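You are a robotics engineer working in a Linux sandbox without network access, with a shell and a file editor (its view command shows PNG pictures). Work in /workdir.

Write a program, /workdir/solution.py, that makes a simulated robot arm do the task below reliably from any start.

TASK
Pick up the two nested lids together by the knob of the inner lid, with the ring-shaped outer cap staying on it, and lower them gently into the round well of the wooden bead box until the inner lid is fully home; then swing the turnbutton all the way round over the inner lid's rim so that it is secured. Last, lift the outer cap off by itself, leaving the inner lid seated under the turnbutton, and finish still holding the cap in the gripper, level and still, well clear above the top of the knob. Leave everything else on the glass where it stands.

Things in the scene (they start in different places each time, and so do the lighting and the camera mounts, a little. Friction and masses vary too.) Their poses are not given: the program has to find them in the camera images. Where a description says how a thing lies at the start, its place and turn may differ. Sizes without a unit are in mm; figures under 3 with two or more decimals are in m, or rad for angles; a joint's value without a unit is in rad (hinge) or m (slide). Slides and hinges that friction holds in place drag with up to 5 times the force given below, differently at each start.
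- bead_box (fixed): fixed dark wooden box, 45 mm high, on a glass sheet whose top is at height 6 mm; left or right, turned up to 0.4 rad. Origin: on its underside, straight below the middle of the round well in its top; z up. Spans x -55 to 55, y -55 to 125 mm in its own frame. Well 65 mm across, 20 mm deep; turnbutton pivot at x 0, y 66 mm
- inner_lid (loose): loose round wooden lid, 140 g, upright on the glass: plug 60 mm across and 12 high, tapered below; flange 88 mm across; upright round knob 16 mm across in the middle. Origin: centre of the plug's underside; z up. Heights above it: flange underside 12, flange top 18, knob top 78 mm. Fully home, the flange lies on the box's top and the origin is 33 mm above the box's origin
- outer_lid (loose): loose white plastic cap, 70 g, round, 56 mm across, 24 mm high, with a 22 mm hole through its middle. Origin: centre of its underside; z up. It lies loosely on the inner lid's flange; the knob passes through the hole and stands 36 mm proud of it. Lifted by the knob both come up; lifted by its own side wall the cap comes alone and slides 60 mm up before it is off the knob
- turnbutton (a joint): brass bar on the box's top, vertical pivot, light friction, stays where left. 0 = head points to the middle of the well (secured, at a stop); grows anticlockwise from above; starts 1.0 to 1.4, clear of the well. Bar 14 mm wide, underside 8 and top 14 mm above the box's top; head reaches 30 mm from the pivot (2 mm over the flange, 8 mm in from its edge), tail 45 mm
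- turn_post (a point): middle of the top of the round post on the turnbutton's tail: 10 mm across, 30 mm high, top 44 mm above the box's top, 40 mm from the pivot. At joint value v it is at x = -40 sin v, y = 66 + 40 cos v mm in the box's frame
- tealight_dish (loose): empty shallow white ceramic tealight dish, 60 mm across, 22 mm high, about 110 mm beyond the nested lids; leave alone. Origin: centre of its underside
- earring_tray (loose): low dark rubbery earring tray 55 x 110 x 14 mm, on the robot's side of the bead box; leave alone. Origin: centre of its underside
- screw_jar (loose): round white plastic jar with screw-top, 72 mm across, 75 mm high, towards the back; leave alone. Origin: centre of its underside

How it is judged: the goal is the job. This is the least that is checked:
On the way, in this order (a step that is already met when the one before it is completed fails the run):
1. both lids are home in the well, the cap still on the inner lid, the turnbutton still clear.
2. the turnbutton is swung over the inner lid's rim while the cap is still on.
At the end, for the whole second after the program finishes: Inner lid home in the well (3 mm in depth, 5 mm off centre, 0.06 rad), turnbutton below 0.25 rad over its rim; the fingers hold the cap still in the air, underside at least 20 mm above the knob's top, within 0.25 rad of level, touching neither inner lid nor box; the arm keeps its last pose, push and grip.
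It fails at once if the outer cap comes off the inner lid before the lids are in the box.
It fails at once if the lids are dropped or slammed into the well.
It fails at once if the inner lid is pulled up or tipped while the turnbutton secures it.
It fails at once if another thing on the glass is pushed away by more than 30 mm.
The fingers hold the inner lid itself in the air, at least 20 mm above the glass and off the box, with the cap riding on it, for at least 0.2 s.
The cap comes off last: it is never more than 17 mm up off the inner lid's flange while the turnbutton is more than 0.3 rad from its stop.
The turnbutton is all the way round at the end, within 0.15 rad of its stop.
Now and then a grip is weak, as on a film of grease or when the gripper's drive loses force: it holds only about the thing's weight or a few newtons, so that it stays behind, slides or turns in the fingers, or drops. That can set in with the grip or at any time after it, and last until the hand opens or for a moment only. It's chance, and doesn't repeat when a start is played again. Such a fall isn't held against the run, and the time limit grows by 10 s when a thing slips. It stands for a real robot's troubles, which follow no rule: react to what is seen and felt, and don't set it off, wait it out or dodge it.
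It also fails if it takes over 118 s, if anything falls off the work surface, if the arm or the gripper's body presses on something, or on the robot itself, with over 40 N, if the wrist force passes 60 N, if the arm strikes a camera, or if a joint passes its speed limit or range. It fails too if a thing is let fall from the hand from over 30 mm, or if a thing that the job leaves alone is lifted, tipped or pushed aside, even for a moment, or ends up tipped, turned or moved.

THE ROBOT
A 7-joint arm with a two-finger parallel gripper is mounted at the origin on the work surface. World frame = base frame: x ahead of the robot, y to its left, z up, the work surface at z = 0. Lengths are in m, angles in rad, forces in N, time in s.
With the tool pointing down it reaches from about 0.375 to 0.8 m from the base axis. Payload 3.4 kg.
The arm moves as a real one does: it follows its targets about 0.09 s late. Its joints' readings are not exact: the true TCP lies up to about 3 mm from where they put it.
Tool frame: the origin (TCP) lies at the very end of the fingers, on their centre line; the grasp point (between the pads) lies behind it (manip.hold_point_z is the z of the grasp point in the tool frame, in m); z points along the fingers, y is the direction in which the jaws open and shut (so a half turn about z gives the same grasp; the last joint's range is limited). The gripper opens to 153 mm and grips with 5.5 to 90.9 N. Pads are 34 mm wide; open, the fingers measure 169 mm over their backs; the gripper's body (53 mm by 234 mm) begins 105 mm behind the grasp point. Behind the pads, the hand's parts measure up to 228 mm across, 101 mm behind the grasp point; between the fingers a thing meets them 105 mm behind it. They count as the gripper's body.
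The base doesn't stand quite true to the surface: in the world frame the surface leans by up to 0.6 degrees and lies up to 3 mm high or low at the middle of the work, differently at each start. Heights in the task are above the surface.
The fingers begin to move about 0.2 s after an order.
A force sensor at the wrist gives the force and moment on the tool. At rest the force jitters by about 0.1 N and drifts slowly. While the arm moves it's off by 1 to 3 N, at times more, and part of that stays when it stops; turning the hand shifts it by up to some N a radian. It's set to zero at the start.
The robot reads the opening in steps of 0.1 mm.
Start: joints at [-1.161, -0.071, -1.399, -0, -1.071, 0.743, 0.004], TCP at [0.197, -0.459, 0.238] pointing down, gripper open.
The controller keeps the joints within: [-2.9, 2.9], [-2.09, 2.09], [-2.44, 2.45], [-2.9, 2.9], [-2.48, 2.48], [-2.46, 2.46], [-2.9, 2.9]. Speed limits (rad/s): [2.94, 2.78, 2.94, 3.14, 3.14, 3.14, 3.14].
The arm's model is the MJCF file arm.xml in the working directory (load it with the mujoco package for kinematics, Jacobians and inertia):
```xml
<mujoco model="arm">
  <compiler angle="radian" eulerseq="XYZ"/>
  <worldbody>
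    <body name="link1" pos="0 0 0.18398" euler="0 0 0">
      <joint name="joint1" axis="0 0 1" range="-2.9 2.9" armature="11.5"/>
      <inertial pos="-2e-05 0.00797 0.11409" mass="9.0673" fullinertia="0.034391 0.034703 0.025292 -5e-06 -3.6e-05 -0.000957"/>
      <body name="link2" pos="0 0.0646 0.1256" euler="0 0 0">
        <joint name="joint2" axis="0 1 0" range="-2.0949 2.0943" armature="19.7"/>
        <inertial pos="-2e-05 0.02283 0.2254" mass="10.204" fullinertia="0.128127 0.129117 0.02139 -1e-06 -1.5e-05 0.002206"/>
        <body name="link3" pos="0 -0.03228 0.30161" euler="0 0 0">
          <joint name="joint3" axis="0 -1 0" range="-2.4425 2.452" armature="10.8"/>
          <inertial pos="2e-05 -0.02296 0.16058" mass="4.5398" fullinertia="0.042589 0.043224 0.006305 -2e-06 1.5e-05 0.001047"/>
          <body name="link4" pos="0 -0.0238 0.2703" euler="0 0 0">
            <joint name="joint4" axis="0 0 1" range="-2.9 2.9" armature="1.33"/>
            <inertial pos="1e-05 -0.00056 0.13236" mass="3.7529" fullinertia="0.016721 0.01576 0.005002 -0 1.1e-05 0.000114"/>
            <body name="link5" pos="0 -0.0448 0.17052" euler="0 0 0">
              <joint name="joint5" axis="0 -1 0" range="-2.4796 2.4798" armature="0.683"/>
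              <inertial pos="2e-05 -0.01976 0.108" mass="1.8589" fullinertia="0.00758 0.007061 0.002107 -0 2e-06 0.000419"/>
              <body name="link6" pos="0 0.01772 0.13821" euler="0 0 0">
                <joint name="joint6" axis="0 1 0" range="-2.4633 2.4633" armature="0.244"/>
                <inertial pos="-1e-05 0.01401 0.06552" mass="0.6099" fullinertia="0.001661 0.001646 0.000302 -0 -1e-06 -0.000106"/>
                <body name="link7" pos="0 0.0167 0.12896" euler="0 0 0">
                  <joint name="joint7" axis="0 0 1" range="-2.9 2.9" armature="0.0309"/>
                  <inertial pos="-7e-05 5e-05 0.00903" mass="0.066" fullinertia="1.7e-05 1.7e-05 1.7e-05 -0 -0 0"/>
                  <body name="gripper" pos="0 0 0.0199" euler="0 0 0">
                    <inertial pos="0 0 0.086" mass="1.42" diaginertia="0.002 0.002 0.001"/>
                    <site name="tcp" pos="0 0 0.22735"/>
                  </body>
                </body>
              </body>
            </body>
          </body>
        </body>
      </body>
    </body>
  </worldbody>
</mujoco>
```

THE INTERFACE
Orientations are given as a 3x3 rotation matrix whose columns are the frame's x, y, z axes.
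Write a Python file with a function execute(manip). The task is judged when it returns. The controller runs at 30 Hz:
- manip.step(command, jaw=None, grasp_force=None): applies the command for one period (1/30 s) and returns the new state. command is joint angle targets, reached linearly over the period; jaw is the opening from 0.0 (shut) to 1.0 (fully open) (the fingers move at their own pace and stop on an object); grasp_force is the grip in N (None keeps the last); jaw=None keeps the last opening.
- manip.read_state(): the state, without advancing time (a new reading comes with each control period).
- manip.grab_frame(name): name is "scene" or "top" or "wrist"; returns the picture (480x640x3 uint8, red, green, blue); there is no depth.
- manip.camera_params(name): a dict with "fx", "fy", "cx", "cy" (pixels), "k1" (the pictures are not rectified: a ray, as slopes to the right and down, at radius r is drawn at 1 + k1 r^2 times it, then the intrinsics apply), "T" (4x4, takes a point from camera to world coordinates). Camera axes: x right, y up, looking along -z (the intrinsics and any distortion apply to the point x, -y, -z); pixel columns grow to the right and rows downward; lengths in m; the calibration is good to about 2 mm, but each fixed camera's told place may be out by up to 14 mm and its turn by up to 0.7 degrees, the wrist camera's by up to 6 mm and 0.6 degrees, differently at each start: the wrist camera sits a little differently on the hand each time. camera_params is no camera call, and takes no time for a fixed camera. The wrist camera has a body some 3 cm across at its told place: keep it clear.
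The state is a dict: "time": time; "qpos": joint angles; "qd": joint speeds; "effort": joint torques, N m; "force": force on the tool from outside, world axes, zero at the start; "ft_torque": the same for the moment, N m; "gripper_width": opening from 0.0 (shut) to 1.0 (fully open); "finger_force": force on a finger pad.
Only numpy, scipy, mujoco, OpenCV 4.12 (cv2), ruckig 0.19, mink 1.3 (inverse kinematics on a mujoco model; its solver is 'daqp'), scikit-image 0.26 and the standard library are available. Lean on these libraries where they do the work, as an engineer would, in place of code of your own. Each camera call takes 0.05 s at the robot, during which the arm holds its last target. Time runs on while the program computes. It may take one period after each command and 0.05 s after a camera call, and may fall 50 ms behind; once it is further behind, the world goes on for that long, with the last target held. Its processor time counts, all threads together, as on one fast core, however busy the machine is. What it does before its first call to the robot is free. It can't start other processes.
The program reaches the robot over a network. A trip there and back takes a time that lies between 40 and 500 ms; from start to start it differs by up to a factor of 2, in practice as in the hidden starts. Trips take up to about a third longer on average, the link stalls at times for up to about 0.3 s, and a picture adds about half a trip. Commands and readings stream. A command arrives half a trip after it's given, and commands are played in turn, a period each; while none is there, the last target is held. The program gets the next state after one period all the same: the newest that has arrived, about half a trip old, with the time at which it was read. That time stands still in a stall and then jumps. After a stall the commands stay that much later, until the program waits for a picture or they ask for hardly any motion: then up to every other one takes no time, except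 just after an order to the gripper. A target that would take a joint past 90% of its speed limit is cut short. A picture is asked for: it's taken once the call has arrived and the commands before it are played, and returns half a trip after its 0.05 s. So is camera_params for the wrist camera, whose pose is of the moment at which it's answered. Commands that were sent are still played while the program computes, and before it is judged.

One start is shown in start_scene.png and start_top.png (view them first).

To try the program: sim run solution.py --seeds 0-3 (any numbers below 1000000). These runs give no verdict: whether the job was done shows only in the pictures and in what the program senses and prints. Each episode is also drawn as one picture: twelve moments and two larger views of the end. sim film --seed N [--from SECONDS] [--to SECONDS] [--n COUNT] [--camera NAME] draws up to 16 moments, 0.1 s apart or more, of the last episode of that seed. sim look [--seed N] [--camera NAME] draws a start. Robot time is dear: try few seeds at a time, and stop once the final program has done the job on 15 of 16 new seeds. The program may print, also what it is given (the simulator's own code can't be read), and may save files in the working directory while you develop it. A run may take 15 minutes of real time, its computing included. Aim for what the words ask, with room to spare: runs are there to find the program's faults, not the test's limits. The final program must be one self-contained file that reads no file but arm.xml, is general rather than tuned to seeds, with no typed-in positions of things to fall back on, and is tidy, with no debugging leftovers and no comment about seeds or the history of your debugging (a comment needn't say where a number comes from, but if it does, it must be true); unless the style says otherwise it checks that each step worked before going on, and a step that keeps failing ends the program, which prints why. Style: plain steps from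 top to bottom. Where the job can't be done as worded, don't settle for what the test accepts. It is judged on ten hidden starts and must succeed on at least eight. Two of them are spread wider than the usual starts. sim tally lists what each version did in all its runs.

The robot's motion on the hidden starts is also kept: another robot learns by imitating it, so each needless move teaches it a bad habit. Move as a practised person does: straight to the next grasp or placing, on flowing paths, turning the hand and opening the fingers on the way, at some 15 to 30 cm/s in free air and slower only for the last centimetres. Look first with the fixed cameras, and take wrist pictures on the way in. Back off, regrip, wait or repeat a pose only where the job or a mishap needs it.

```bash
cd /workdir; ls -la; sim --help; nproc
```

View /workdir/start_scene.png

View /workdir/start_top.png

```text
total 808
drwxr-xr-x  3 agent agent   4096 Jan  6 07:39 .
drwxr-xr-x 23 root  root    4096 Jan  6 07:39 ..
-rw-r--r--  1 agent agent   2423 Jan  1  1970 arm.xml
drwxr-xr-x  2 agent agent   4096 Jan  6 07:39 pics
-rw-r--r--  1 agent agent 425187 Jan  1  1970 start_scene.png
-rw-r--r--  1 agent agent 382377 Jan  1  1970 start_top.png
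usage: sim [-h] {run,look,film,tally} ...

positional arguments:
  {run,look,film,tally}

options:
  -h, --help            show this help message and exit
4
```

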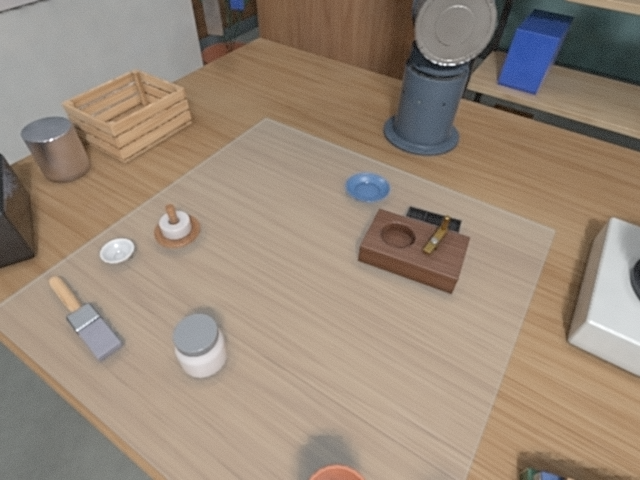

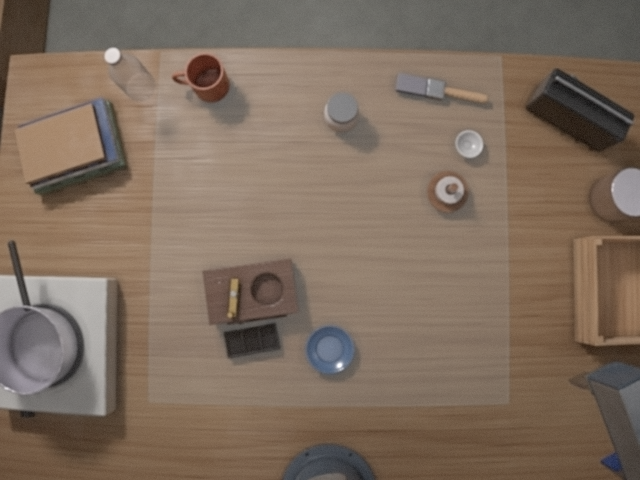

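```bash
cd /workdir; for c in run look film tally; do sim $c --help; done; ls pics; sim look --seed 1; sim look --seed 1 --camera wrist; ls pics; python -V
```

```text
usage: sim run [-h] [--seeds SEEDS] [--film] program

positional arguments:
  program

options:
  -h, --help     show this help message and exit
  --seeds SEEDS
  --film
usage: sim look [-h] [--seed SEED] [--camera CAMERA]

options:
  -h, --help       show this help message and exit
  --seed SEED
  --camera CAMERA
usage: sim film [-h] [--seed SEED] [--from START] [--to STOP] [--n N]
                [--camera CAMERA]

options:
  -h, --help       show this help message and exit
  --seed SEED
  --from START
  --to STOP
  --n N
  --camera CAMERA
usage: sim tally [-h] [program]

positional arguments:
  program

options:
  -h, --help  show this help message and exit
picture: /workdir/pics/look_1.png
picture: /workdir/pics/look_2.png
look_1.png
look_2.png
Python 3.13.15
```

View /workdir/pics/look_1.png

View /workdir/pics/look_2.png

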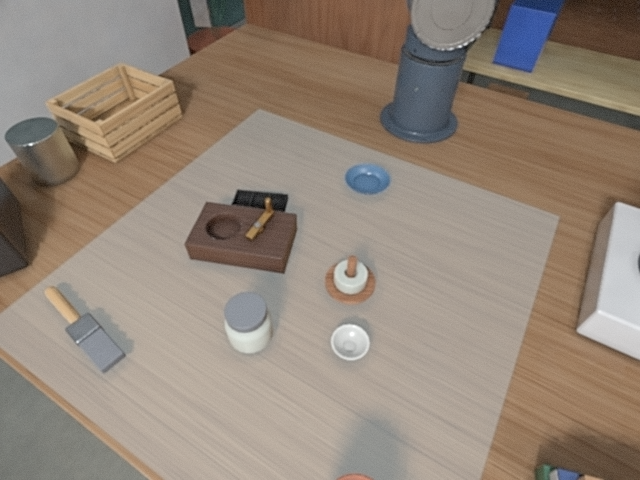

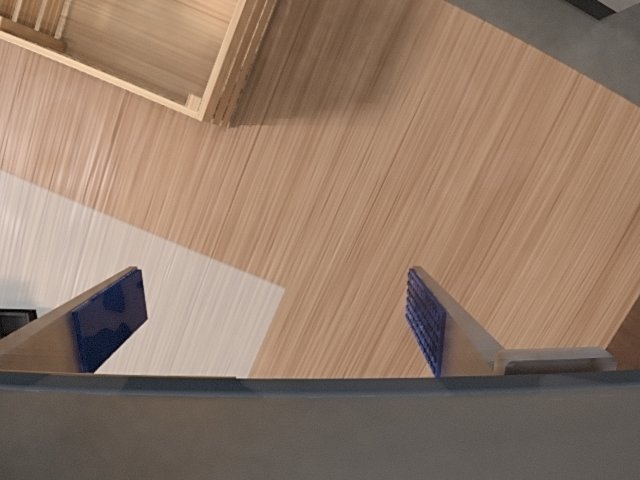

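```bash
cd /workdir; mkdir -p data; cat > probe.py <<'E'
import numpy as np, pickle, time, os
def execute(manip):
    d={}
    s=manip.read_state(); d['s']=s
    for c in ['top','scene','wrist']:
        t=manip.read_state()['time']
        d[c]=manip.grab_frame(c); d[c+'_p']=manip.camera_params(c)
        print(c,t,manip.read_state()['time'])
    print([a for a in dir(manip) if not a.startswith('_')], manip.hold_point_z)
    np.set_printoptions(precision=4,suppress=True)
    if not os.listdir('data'): print({k:v for k,v in d.items() if k not in['top','scene','wrist']})
    pickle.dump(d,open('data/p_%d.pkl'%time.time_ns(),'wb'))
E
time sim run probe.py --seeds 0-0; time sim run probe.py --seeds 1-11; ls data
```

```text
seed 0: ran (3.83 s)
  peaks (forces smoothed over 0.04 s; joint_speed as a share of its limit): {'wrist_N': 0.03, 'joint_speed': 0.0}
  printed:
    top 0.0 0.4833
    scene 0.4833 1.175
    wrist 1.175 2.35
    ['PlanningError', 'camera_params', 'grab_frame', 'hold_point_z', 'read_state', 'step'] -0.0115
    {'s': {'time': 0.0, 'qpos': array([-1.1613, -0.0705, -1.3995,  0.0001, -1.0712,  0.7428,  0.0037]), 'qd': array([-0.001 , -0.0003, -0.0008,  0.0001,  0.0007,  0.0018,  0.0001]), 'effort': array([ -0.1871, -36.9553,  41.3194,  -1.8024,   3.3132,  -0.0161,
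             0.0685]), 'force': array([0., 0., 0.]), 'ft_torque': array([-0.0026, -0.0017, -0.0039]), 'finger_force': 0.0, 'gripper_width': 1.0003924133420534}, 'top_p': {'fx': 586.8428590357985, 'fy': 586.8428590357985, 'cx': 328.6155155979318, 'cy': 224.1351328831074, 'k1': -0.17222362046231787, 'T': array([[-0.013 ,  0.9952, -0.0972,  0.4501],
           [-0.9999, -0.0134, -0.0029, -0.0056],
           [-0.0041,  0.0971,  0.9953,  1.2271],
           [ 0.    ,  0.    ,  0.    ,  1.    ]])}, 'scene_p': {'fx': 408.95340168310594, 'fy': 408.95340168310594, 'cx': 317.58589925132287, 'cy': 239.52188115963324, 'k1': 0.00023445132821527893, 'T': array([[-0.5663, -0.6303,  0.531 ,  0.9278],
           [ 0.824 , -0.4474,  0.3477,  0.2647],
           [ 0.0184,  0.6344,  0.7728,  0.6493],
           [ 0.    ,  0.    ,  0.    ,  1.    ]])}, 'wrist_p': {'fx': 378.81660095881807, 'fy': 378.81660095881807, 'cx': 321.6668861148139, 'cy': 243.1973740056349, 'k1': -0.07205545729487425, 'T': array([[-0.9189,  0.3823,  0.0968,  0.207 ],
           [-0.3944, -0.8915, -0.2229, -0.5405],
           [ 0.0011, -0.243 ,  0.97  ,  0.4451],
           [ 0.    ,  0.    ,  0.    ,  1.    ]])}}
1 run
seed 1: ran (3.2 s)
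  peaks (forces smoothed over 0.04 s; joint_speed as a share of its limit): {'wrist_N': 0.03, 'joint_speed': 0.0}
  printed:
    top 0.0 0.3417
    scene 0.3417 0.8917
    wrist 0.8917 1.7417
    ['PlanningError', 'camera_params', 'grab_frame', 'hold_point_z', 'read_state', 'step'] -0.0115
seed 2: ran (4.16 s)
  peaks (forces smoothed over 0.04 s; joint_speed as a share of its limit): {'wrist_N': 0.02, 'joint_speed': 0.0}
  printed:
    top 0.0 0.5417
    scene 0.5417 1.3083
    wrist 1.3083 2.6083
    ['PlanningError', 'camera_params', 'grab_frame', 'hold_point_z', 'read_state', 'step'] -0.0115
seed 3: ran (3.58 s)
  peaks (forces smoothed over 0.04 s; joint_speed as a share of its limit): {'wrist_N': 0.03, 'joint_speed': 0.0}
  printed:
    top 0.0 0.45
    scene 0.45 1.0583
    wrist 1.0583 2.0917
    ['PlanningError', 'camera_params', 'grab_frame', 'hold_point_z', 'read_state', 'step'] -0.0115
seed 4: ran (2.91 s)
  peaks (forces smoothed over 0.04 s; joint_speed as a share of its limit): {'wrist_N': 0.03, 'joint_speed': 0.0}
  printed:
    top 0.0 0.3167
    scene 0.3167 0.7167
    wrist 0.7167 1.4833
    ['PlanningError', 'camera_params', 'grab_frame', 'hold_point_z', 'read_state', 'step'] -0.0115
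seed 5: ran (3.59 s)
  peaks (forces smoothed over 0.04 s; joint_speed as a share of its limit): {'wrist_N': 0.05, 'joint_speed': 0.0}
  printed:
    top 0.0 0.5167
    scene 0.5167 1.125
    wrist 1.125 2.1
    ['PlanningError', 'camera_params', 'grab_frame', 'hold_point_z', 'read_state', 'step'] -0.0115
seed 6: ran (3.38 s)
  peaks (forces smoothed over 0.04 s; joint_speed as a share of its limit): {'wrist_N': 0.03, 'joint_speed': 0.0}
  printed:
    top 0.0 0.35
    scene 0.35 0.9417
    wrist 0.9417 1.9
    ['PlanningError', 'camera_params', 'grab_frame', 'hold_point_z', 'read_state', 'step'] -0.0115
seed 7: ran (3.13 s)
  peaks (forces smoothed over 0.04 s; joint_speed as a share of its limit): {'wrist_N': 0.04, 'joint_speed': 0.0}
  printed:
    top 0.0 0.425
    scene 0.425 0.9
    wrist 0.9 1.675
    ['PlanningError', 'camera_params', 'grab_frame', 'hold_point_z', 'read_state', 'step'] -0.0115
seed 8: ran (3.25 s)
  peaks (forces smoothed over 0.04 s; joint_speed as a share of its limit): {'wrist_N': 0.05, 'joint_speed': 0.0}
  printed:
    top 0.0 0.4083
    scene 0.4083 1.0
    wrist 1.0 1.8
    ['PlanningError', 'camera_params', 'grab_frame', 'hold_point_z', 'read_state', 'step'] -0.0115
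seed 9: ran (4.16 s)
  peaks (forces smoothed over 0.04 s; joint_speed as a share of its limit): {'wrist_N': 0.03, 'joint_speed': 0.0}
  printed:
    top 0.0 0.6167
    scene 0.6167 1.3917
    wrist 1.3917 2.6
    ['PlanningError', 'camera_params', 'grab_frame', 'hold_point_z', 'read_state', 'step'] -0.0115
seed 10: ran (3.23 s)
  peaks (forces smoothed over 0.04 s; joint_speed as a share of its limit): {'wrist_N': 0.03, 'joint_speed': 0.0}
  printed:
    top 0.0 0.3417
    scene 0.3417 0.8917
    wrist 0.8917 1.7333
    ['PlanningError', 'camera_params', 'grab_frame', 'hold_point_z', 'read_state', 'step'] -0.0115
seed 11: ran (3.68 s)
  peaks (forces smoothed over 0.04 s; joint_speed as a share of its limit): {'wrist_N': 0.02, 'joint_speed': 0.0}
  printed:
    top 0.0 0.4833
    scene 0.4833 1.175
    wrist 1.175 2.1667
    ['PlanningError', 'camera_params', 'grab_frame', 'hold_point_z', 'read_state', 'step'] -0.0115
11 run
p_1799221198913331068.pkl
p_1799221203222759475.pkl
p_1799221204139009736.pkl
p_1799221204386253529.pkl
p_1799221205279269666.pkl
p_1799221207909973591.pkl
p_1799221209435713034.pkl
p_1799221209602327057.pkl
p_1799221210079718422.pkl
p_1799221213162207850.pkl
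p_1799221213782199207.pkl
p_1799221214466021366.pkl

real	0m4.400s
user	0m0.035s
sys	0m0.000s

real	0m15.409s
user	0m0.039s
sys	0m0.013s
```

```bash
cd /workdir; cat > v.py <<'E'
import pickle,glob,numpy as np,cv2
np.set_printoptions(precision=4,suppress=True,linewidth=150)
D=[pickle.load(open(f,'rb')) for f in sorted(glob.glob('data/p_*'))]
for c in['top','scene']:
    im=np.vstack([np.hstack([d[c] for d in D[i:i+3]]) for i in range(0,12,3)])
    cv2.imwrite(f'm_{c}.png',im[...,::-1])
import mujoco
m=mujoco.MjModel.from_xml_path('arm.xml');dd=mujoco.MjData(m)
for d in D:
    dd.qpos[:]=d['s']['qpos'];mujoco.mj_kinematics(m,dd)
    T=np.eye(4);T[:3,:3]=dd.site_xmat[0].reshape(3,3);T[:3,3]=dd.site_xpos[0]
    X=np.linalg.inv(T)@d['wrist_p']['T']
    print(X[:3,3],X[:3,2],d['wrist_p']['fx'],d['wrist_p']['k1'],d['top_p']['T'][:3,3],d['scene_p']['T'][:3,3])
print(T,X)
E
python v.py
```

View /workdir/m_top.png

View /workdir/m_scene.png

```text
[-0.0785 -0.0232 -0.2074] [-0.2416  0.001  -0.9704] 378.81660095881807 -0.07205545729487425 [ 0.4501 -0.0056  1.2271] [0.9278 0.2647 0.6493]
[-0.0785 -0.0232 -0.2074] [-0.2415  0.001  -0.9704] 378.81660095881807 -0.07205545729487425 [0.4319 0.0152 1.2408] [0.9393 0.2473 0.5973]
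[-0.0785 -0.0232 -0.2074] [-0.2415  0.001  -0.9704] 378.81660095881807 -0.07205545729487425 [0.4331 0.0032 1.2411] [0.9458 0.291  0.632 ]
[-0.0785 -0.0232 -0.2074] [-0.2415  0.001  -0.9704] 378.81660095881807 -0.07205545729487425 [0.4406 0.008  1.2493] [0.94   0.2655 0.6272]
[-0.0785 -0.0232 -0.2074] [-0.2415  0.001  -0.9704] 378.81660095881807 -0.07205545729487425 [0.4377 0.0184 1.255 ] [0.9427 0.278  0.6241]
[-0.0785 -0.0232 -0.2074] [-0.2415  0.001  -0.9704] 378.81660095881807 -0.07205545729487425 [0.4377 0.0126 1.2277] [0.938  0.255  0.6305]
[-0.0785 -0.0232 -0.2074] [-0.2415  0.001  -0.9704] 378.81660095881807 -0.07205545729487425 [ 0.4697 -0.003   1.2395] [0.936  0.2664 0.6372]
[-0.0785 -0.0232 -0.2074] [-0.2415  0.001  -0.9704] 378.81660095881807 -0.07205545729487425 [ 0.4129 -0.0086  1.2254] [0.915  0.2545 0.6075]
[-0.0785 -0.0232 -0.2075] [-0.2415  0.001  -0.9704] 378.81660095881807 -0.07205545729487425 [0.4612 0.0175 1.243 ] [0.9663 0.2721 0.5992]
[-0.0785 -0.0232 -0.2074] [-0.2416  0.001  -0.9704] 378.81660095881807 -0.07205545729487425 [0.4505 0.0204 1.2478] [0.9344 0.2819 0.6099]
[-0.0785 -0.0232 -0.2074] [-0.2416  0.001  -0.9704] 378.81660095881807 -0.07205545729487425 [ 0.4726 -0.0052  1.252 ] [0.9353 0.2782 0.6274]
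[-0.0785 -0.0232 -0.2074] [-0.2415  0.001  -0.9704] 378.81660095881807 -0.07205545729487425 [0.4244 0.008  1.2499] [0.9185 0.2889 0.622 ]
[[-0.3948  0.9188 -0.0005  0.1972]
 [ 0.9188  0.3948  0.0014 -0.459 ]
 [ 0.0015  0.0001 -1.      0.2378]
 [ 0.      0.      0.      1.    ]] [[ 0.0004 -0.9704 -0.2415 -0.0785]
 [-1.     -0.0007  0.001  -0.0232]
 [-0.0011  0.2415 -0.9704 -0.2074]
 [ 0.      0.      0.      1.    ]]
```

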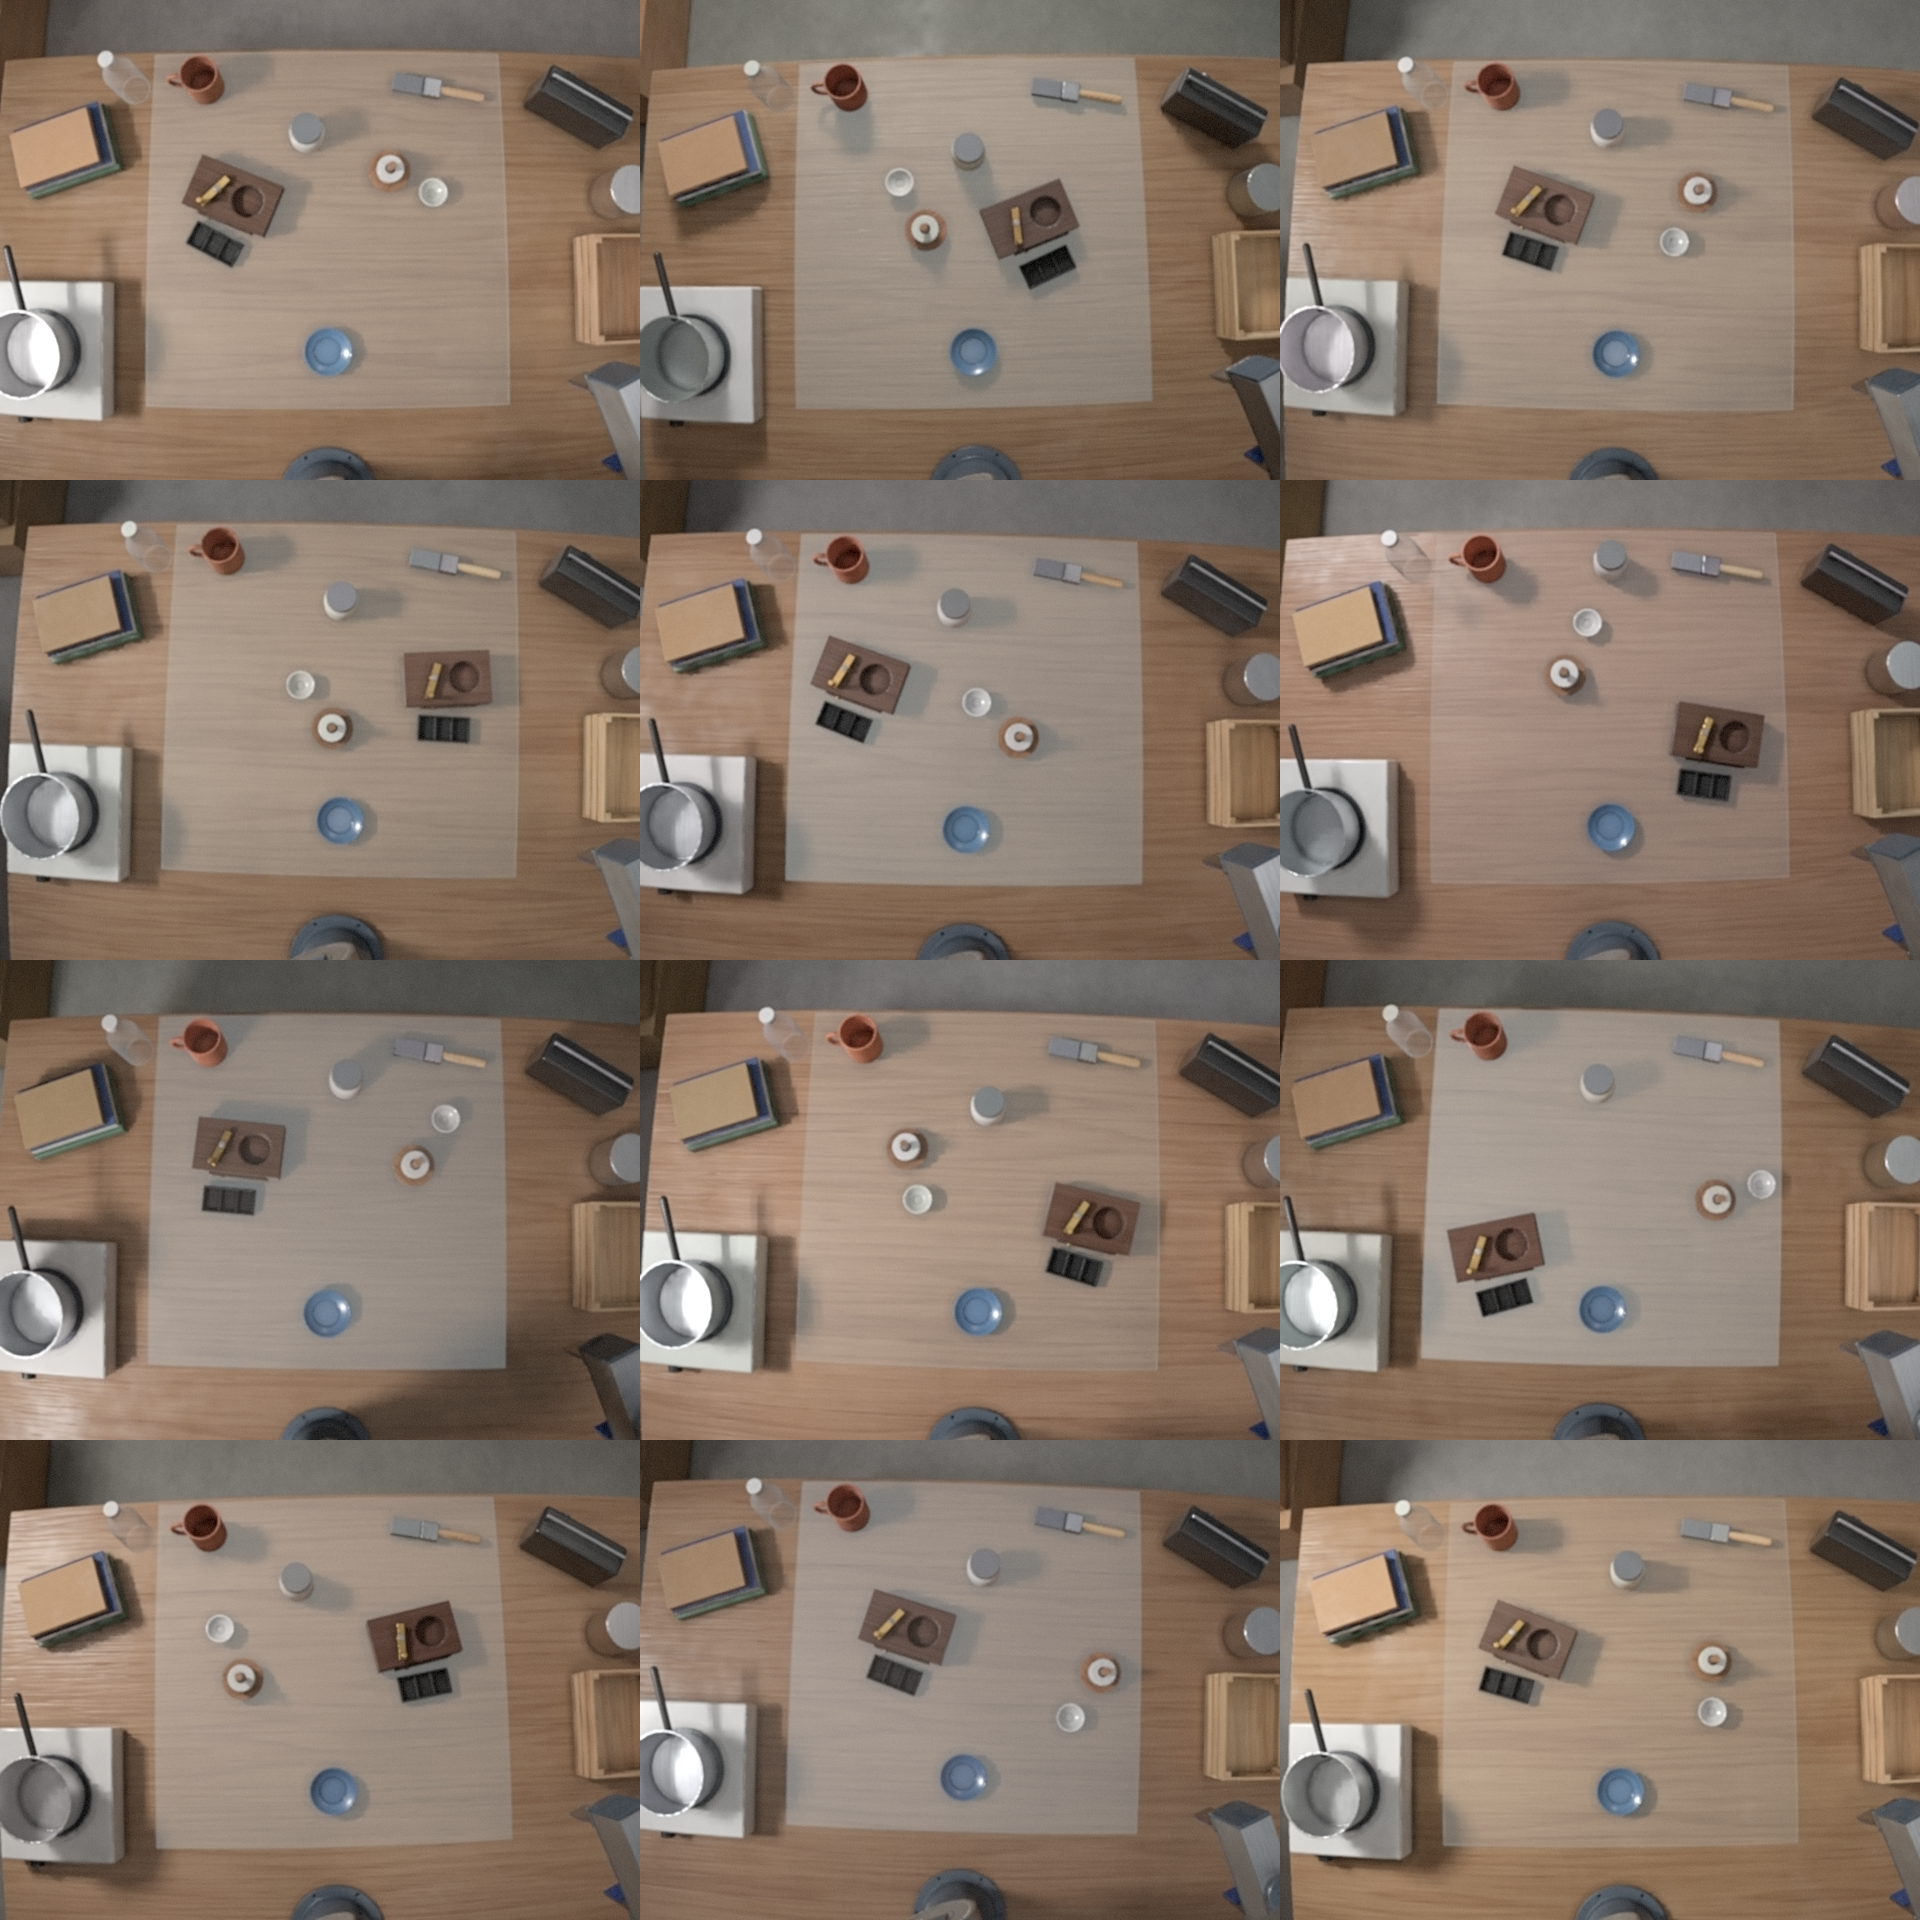

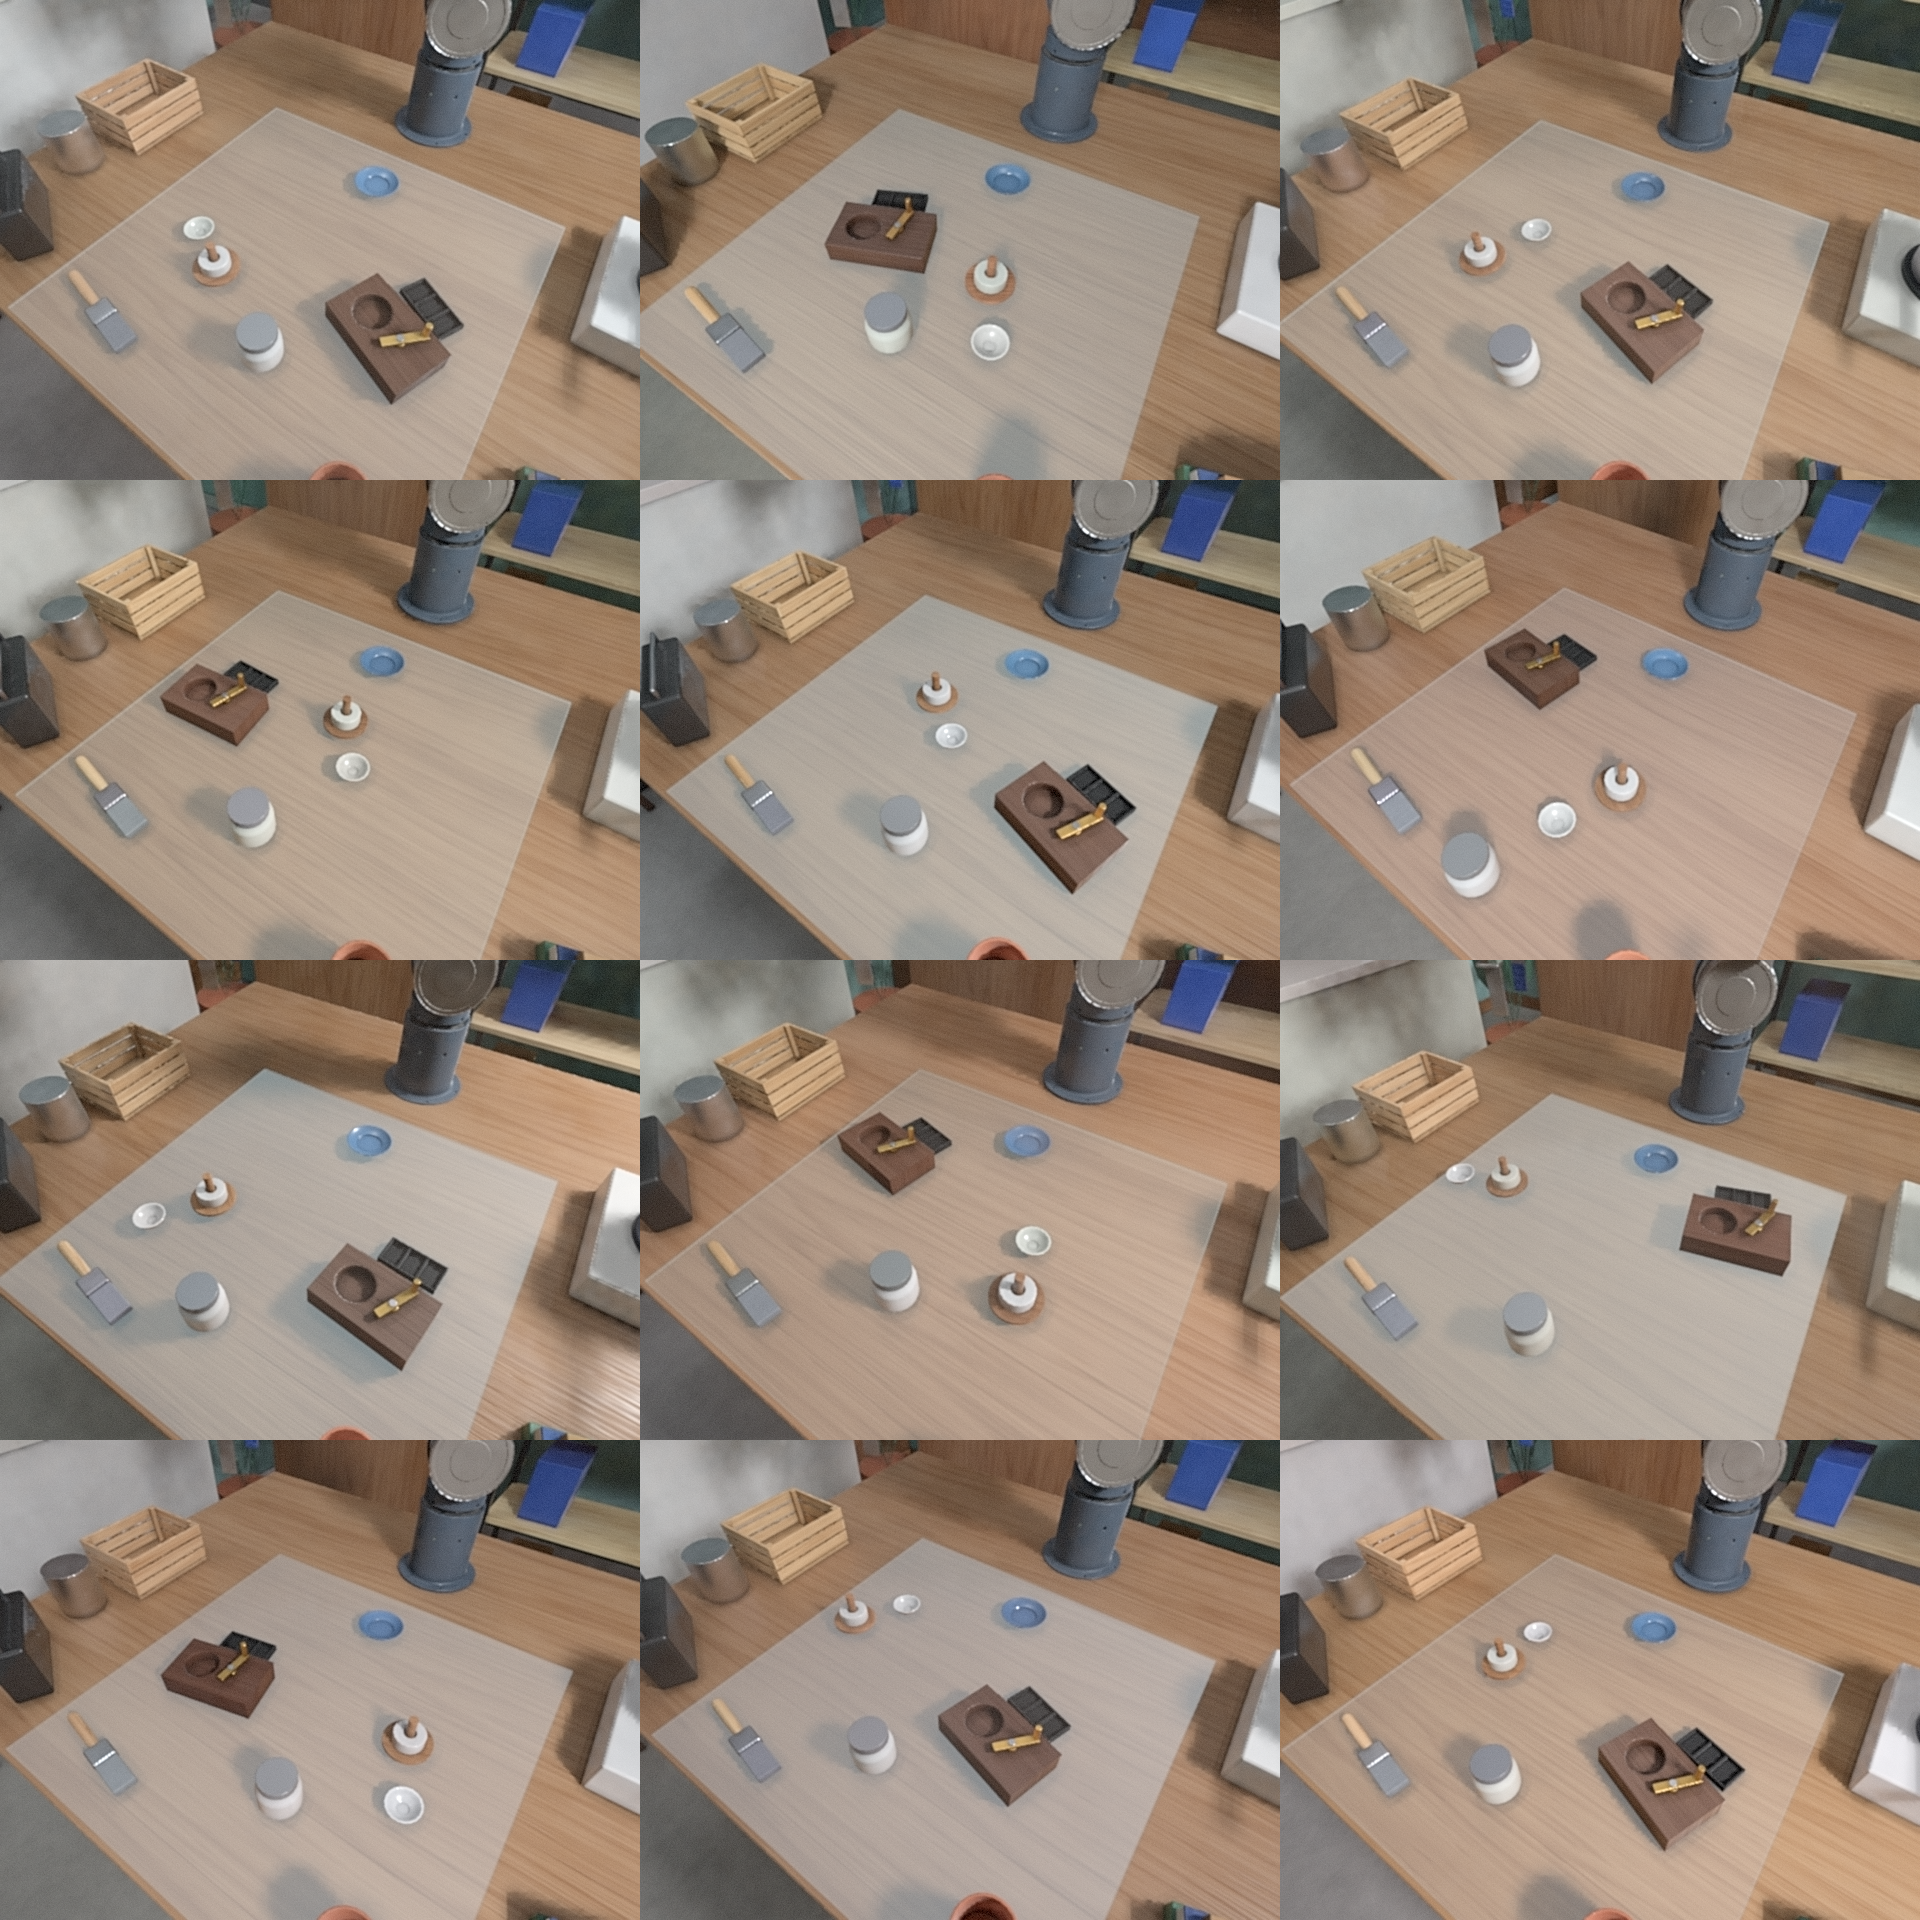

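```bash
cd /workdir; cat > c.py <<'E'
import pickle,glob,numpy as np,cv2,time
D=[pickle.load(open(f,'rb')) for f in sorted(glob.glob('data/p_*'))]
def project(p,P):
    c=(P-p['T'][:3,3])@p['T'][:3,:3]
    x,y=c[...,0]/-c[...,2],c[...,1]/c[...,2]
    k=1+p['k1']*(x*x+y*y)
    return np.stack([p['fx']*k*x+p['cx'],p['fy']*k*y+p['cy']],-1)
def plan(im,p,c,half,z,res):
    g=np.arange(-half,half+res/2,res)
    X,Y=np.meshgrid(c[0]+g,c[1]+g,indexing='ij')
    uv=project(p,np.stack([X,Y,X*0+z],-1)).astype(np.float32)
    return cv2.remap(im,uv,None,cv2.INTER_LINEAR)
rows=[]
for d in D[:12:2]:
    a=plan(d['top'],d['top_p'],(.55,0),.4,.05,.002).astype(np.float32)+4
    L=np.log(a)
    f=[L.mean(2),L[...,0]-L[...,2],L[...,0]-L[...,1],L[...,1]-L[...,2]]
    f=[x-np.median(x) for x in f]
    rows.append(np.hstack([a[...,::-1]]+[np.repeat(np.clip(128+x*s,0,255)[...,None],3,2) for x,s in zip(f,[100,200,300,300])]))
cv2.imwrite('o.png',np.vstack(rows[:4]))
E
python c.py
```

View /workdir/o.png

```text
[ WARN:0@0.370] global loadsave.cpp:1063 imwrite_ Unsupported depth image for selected encoder is fallbacked to CV_8U.
```

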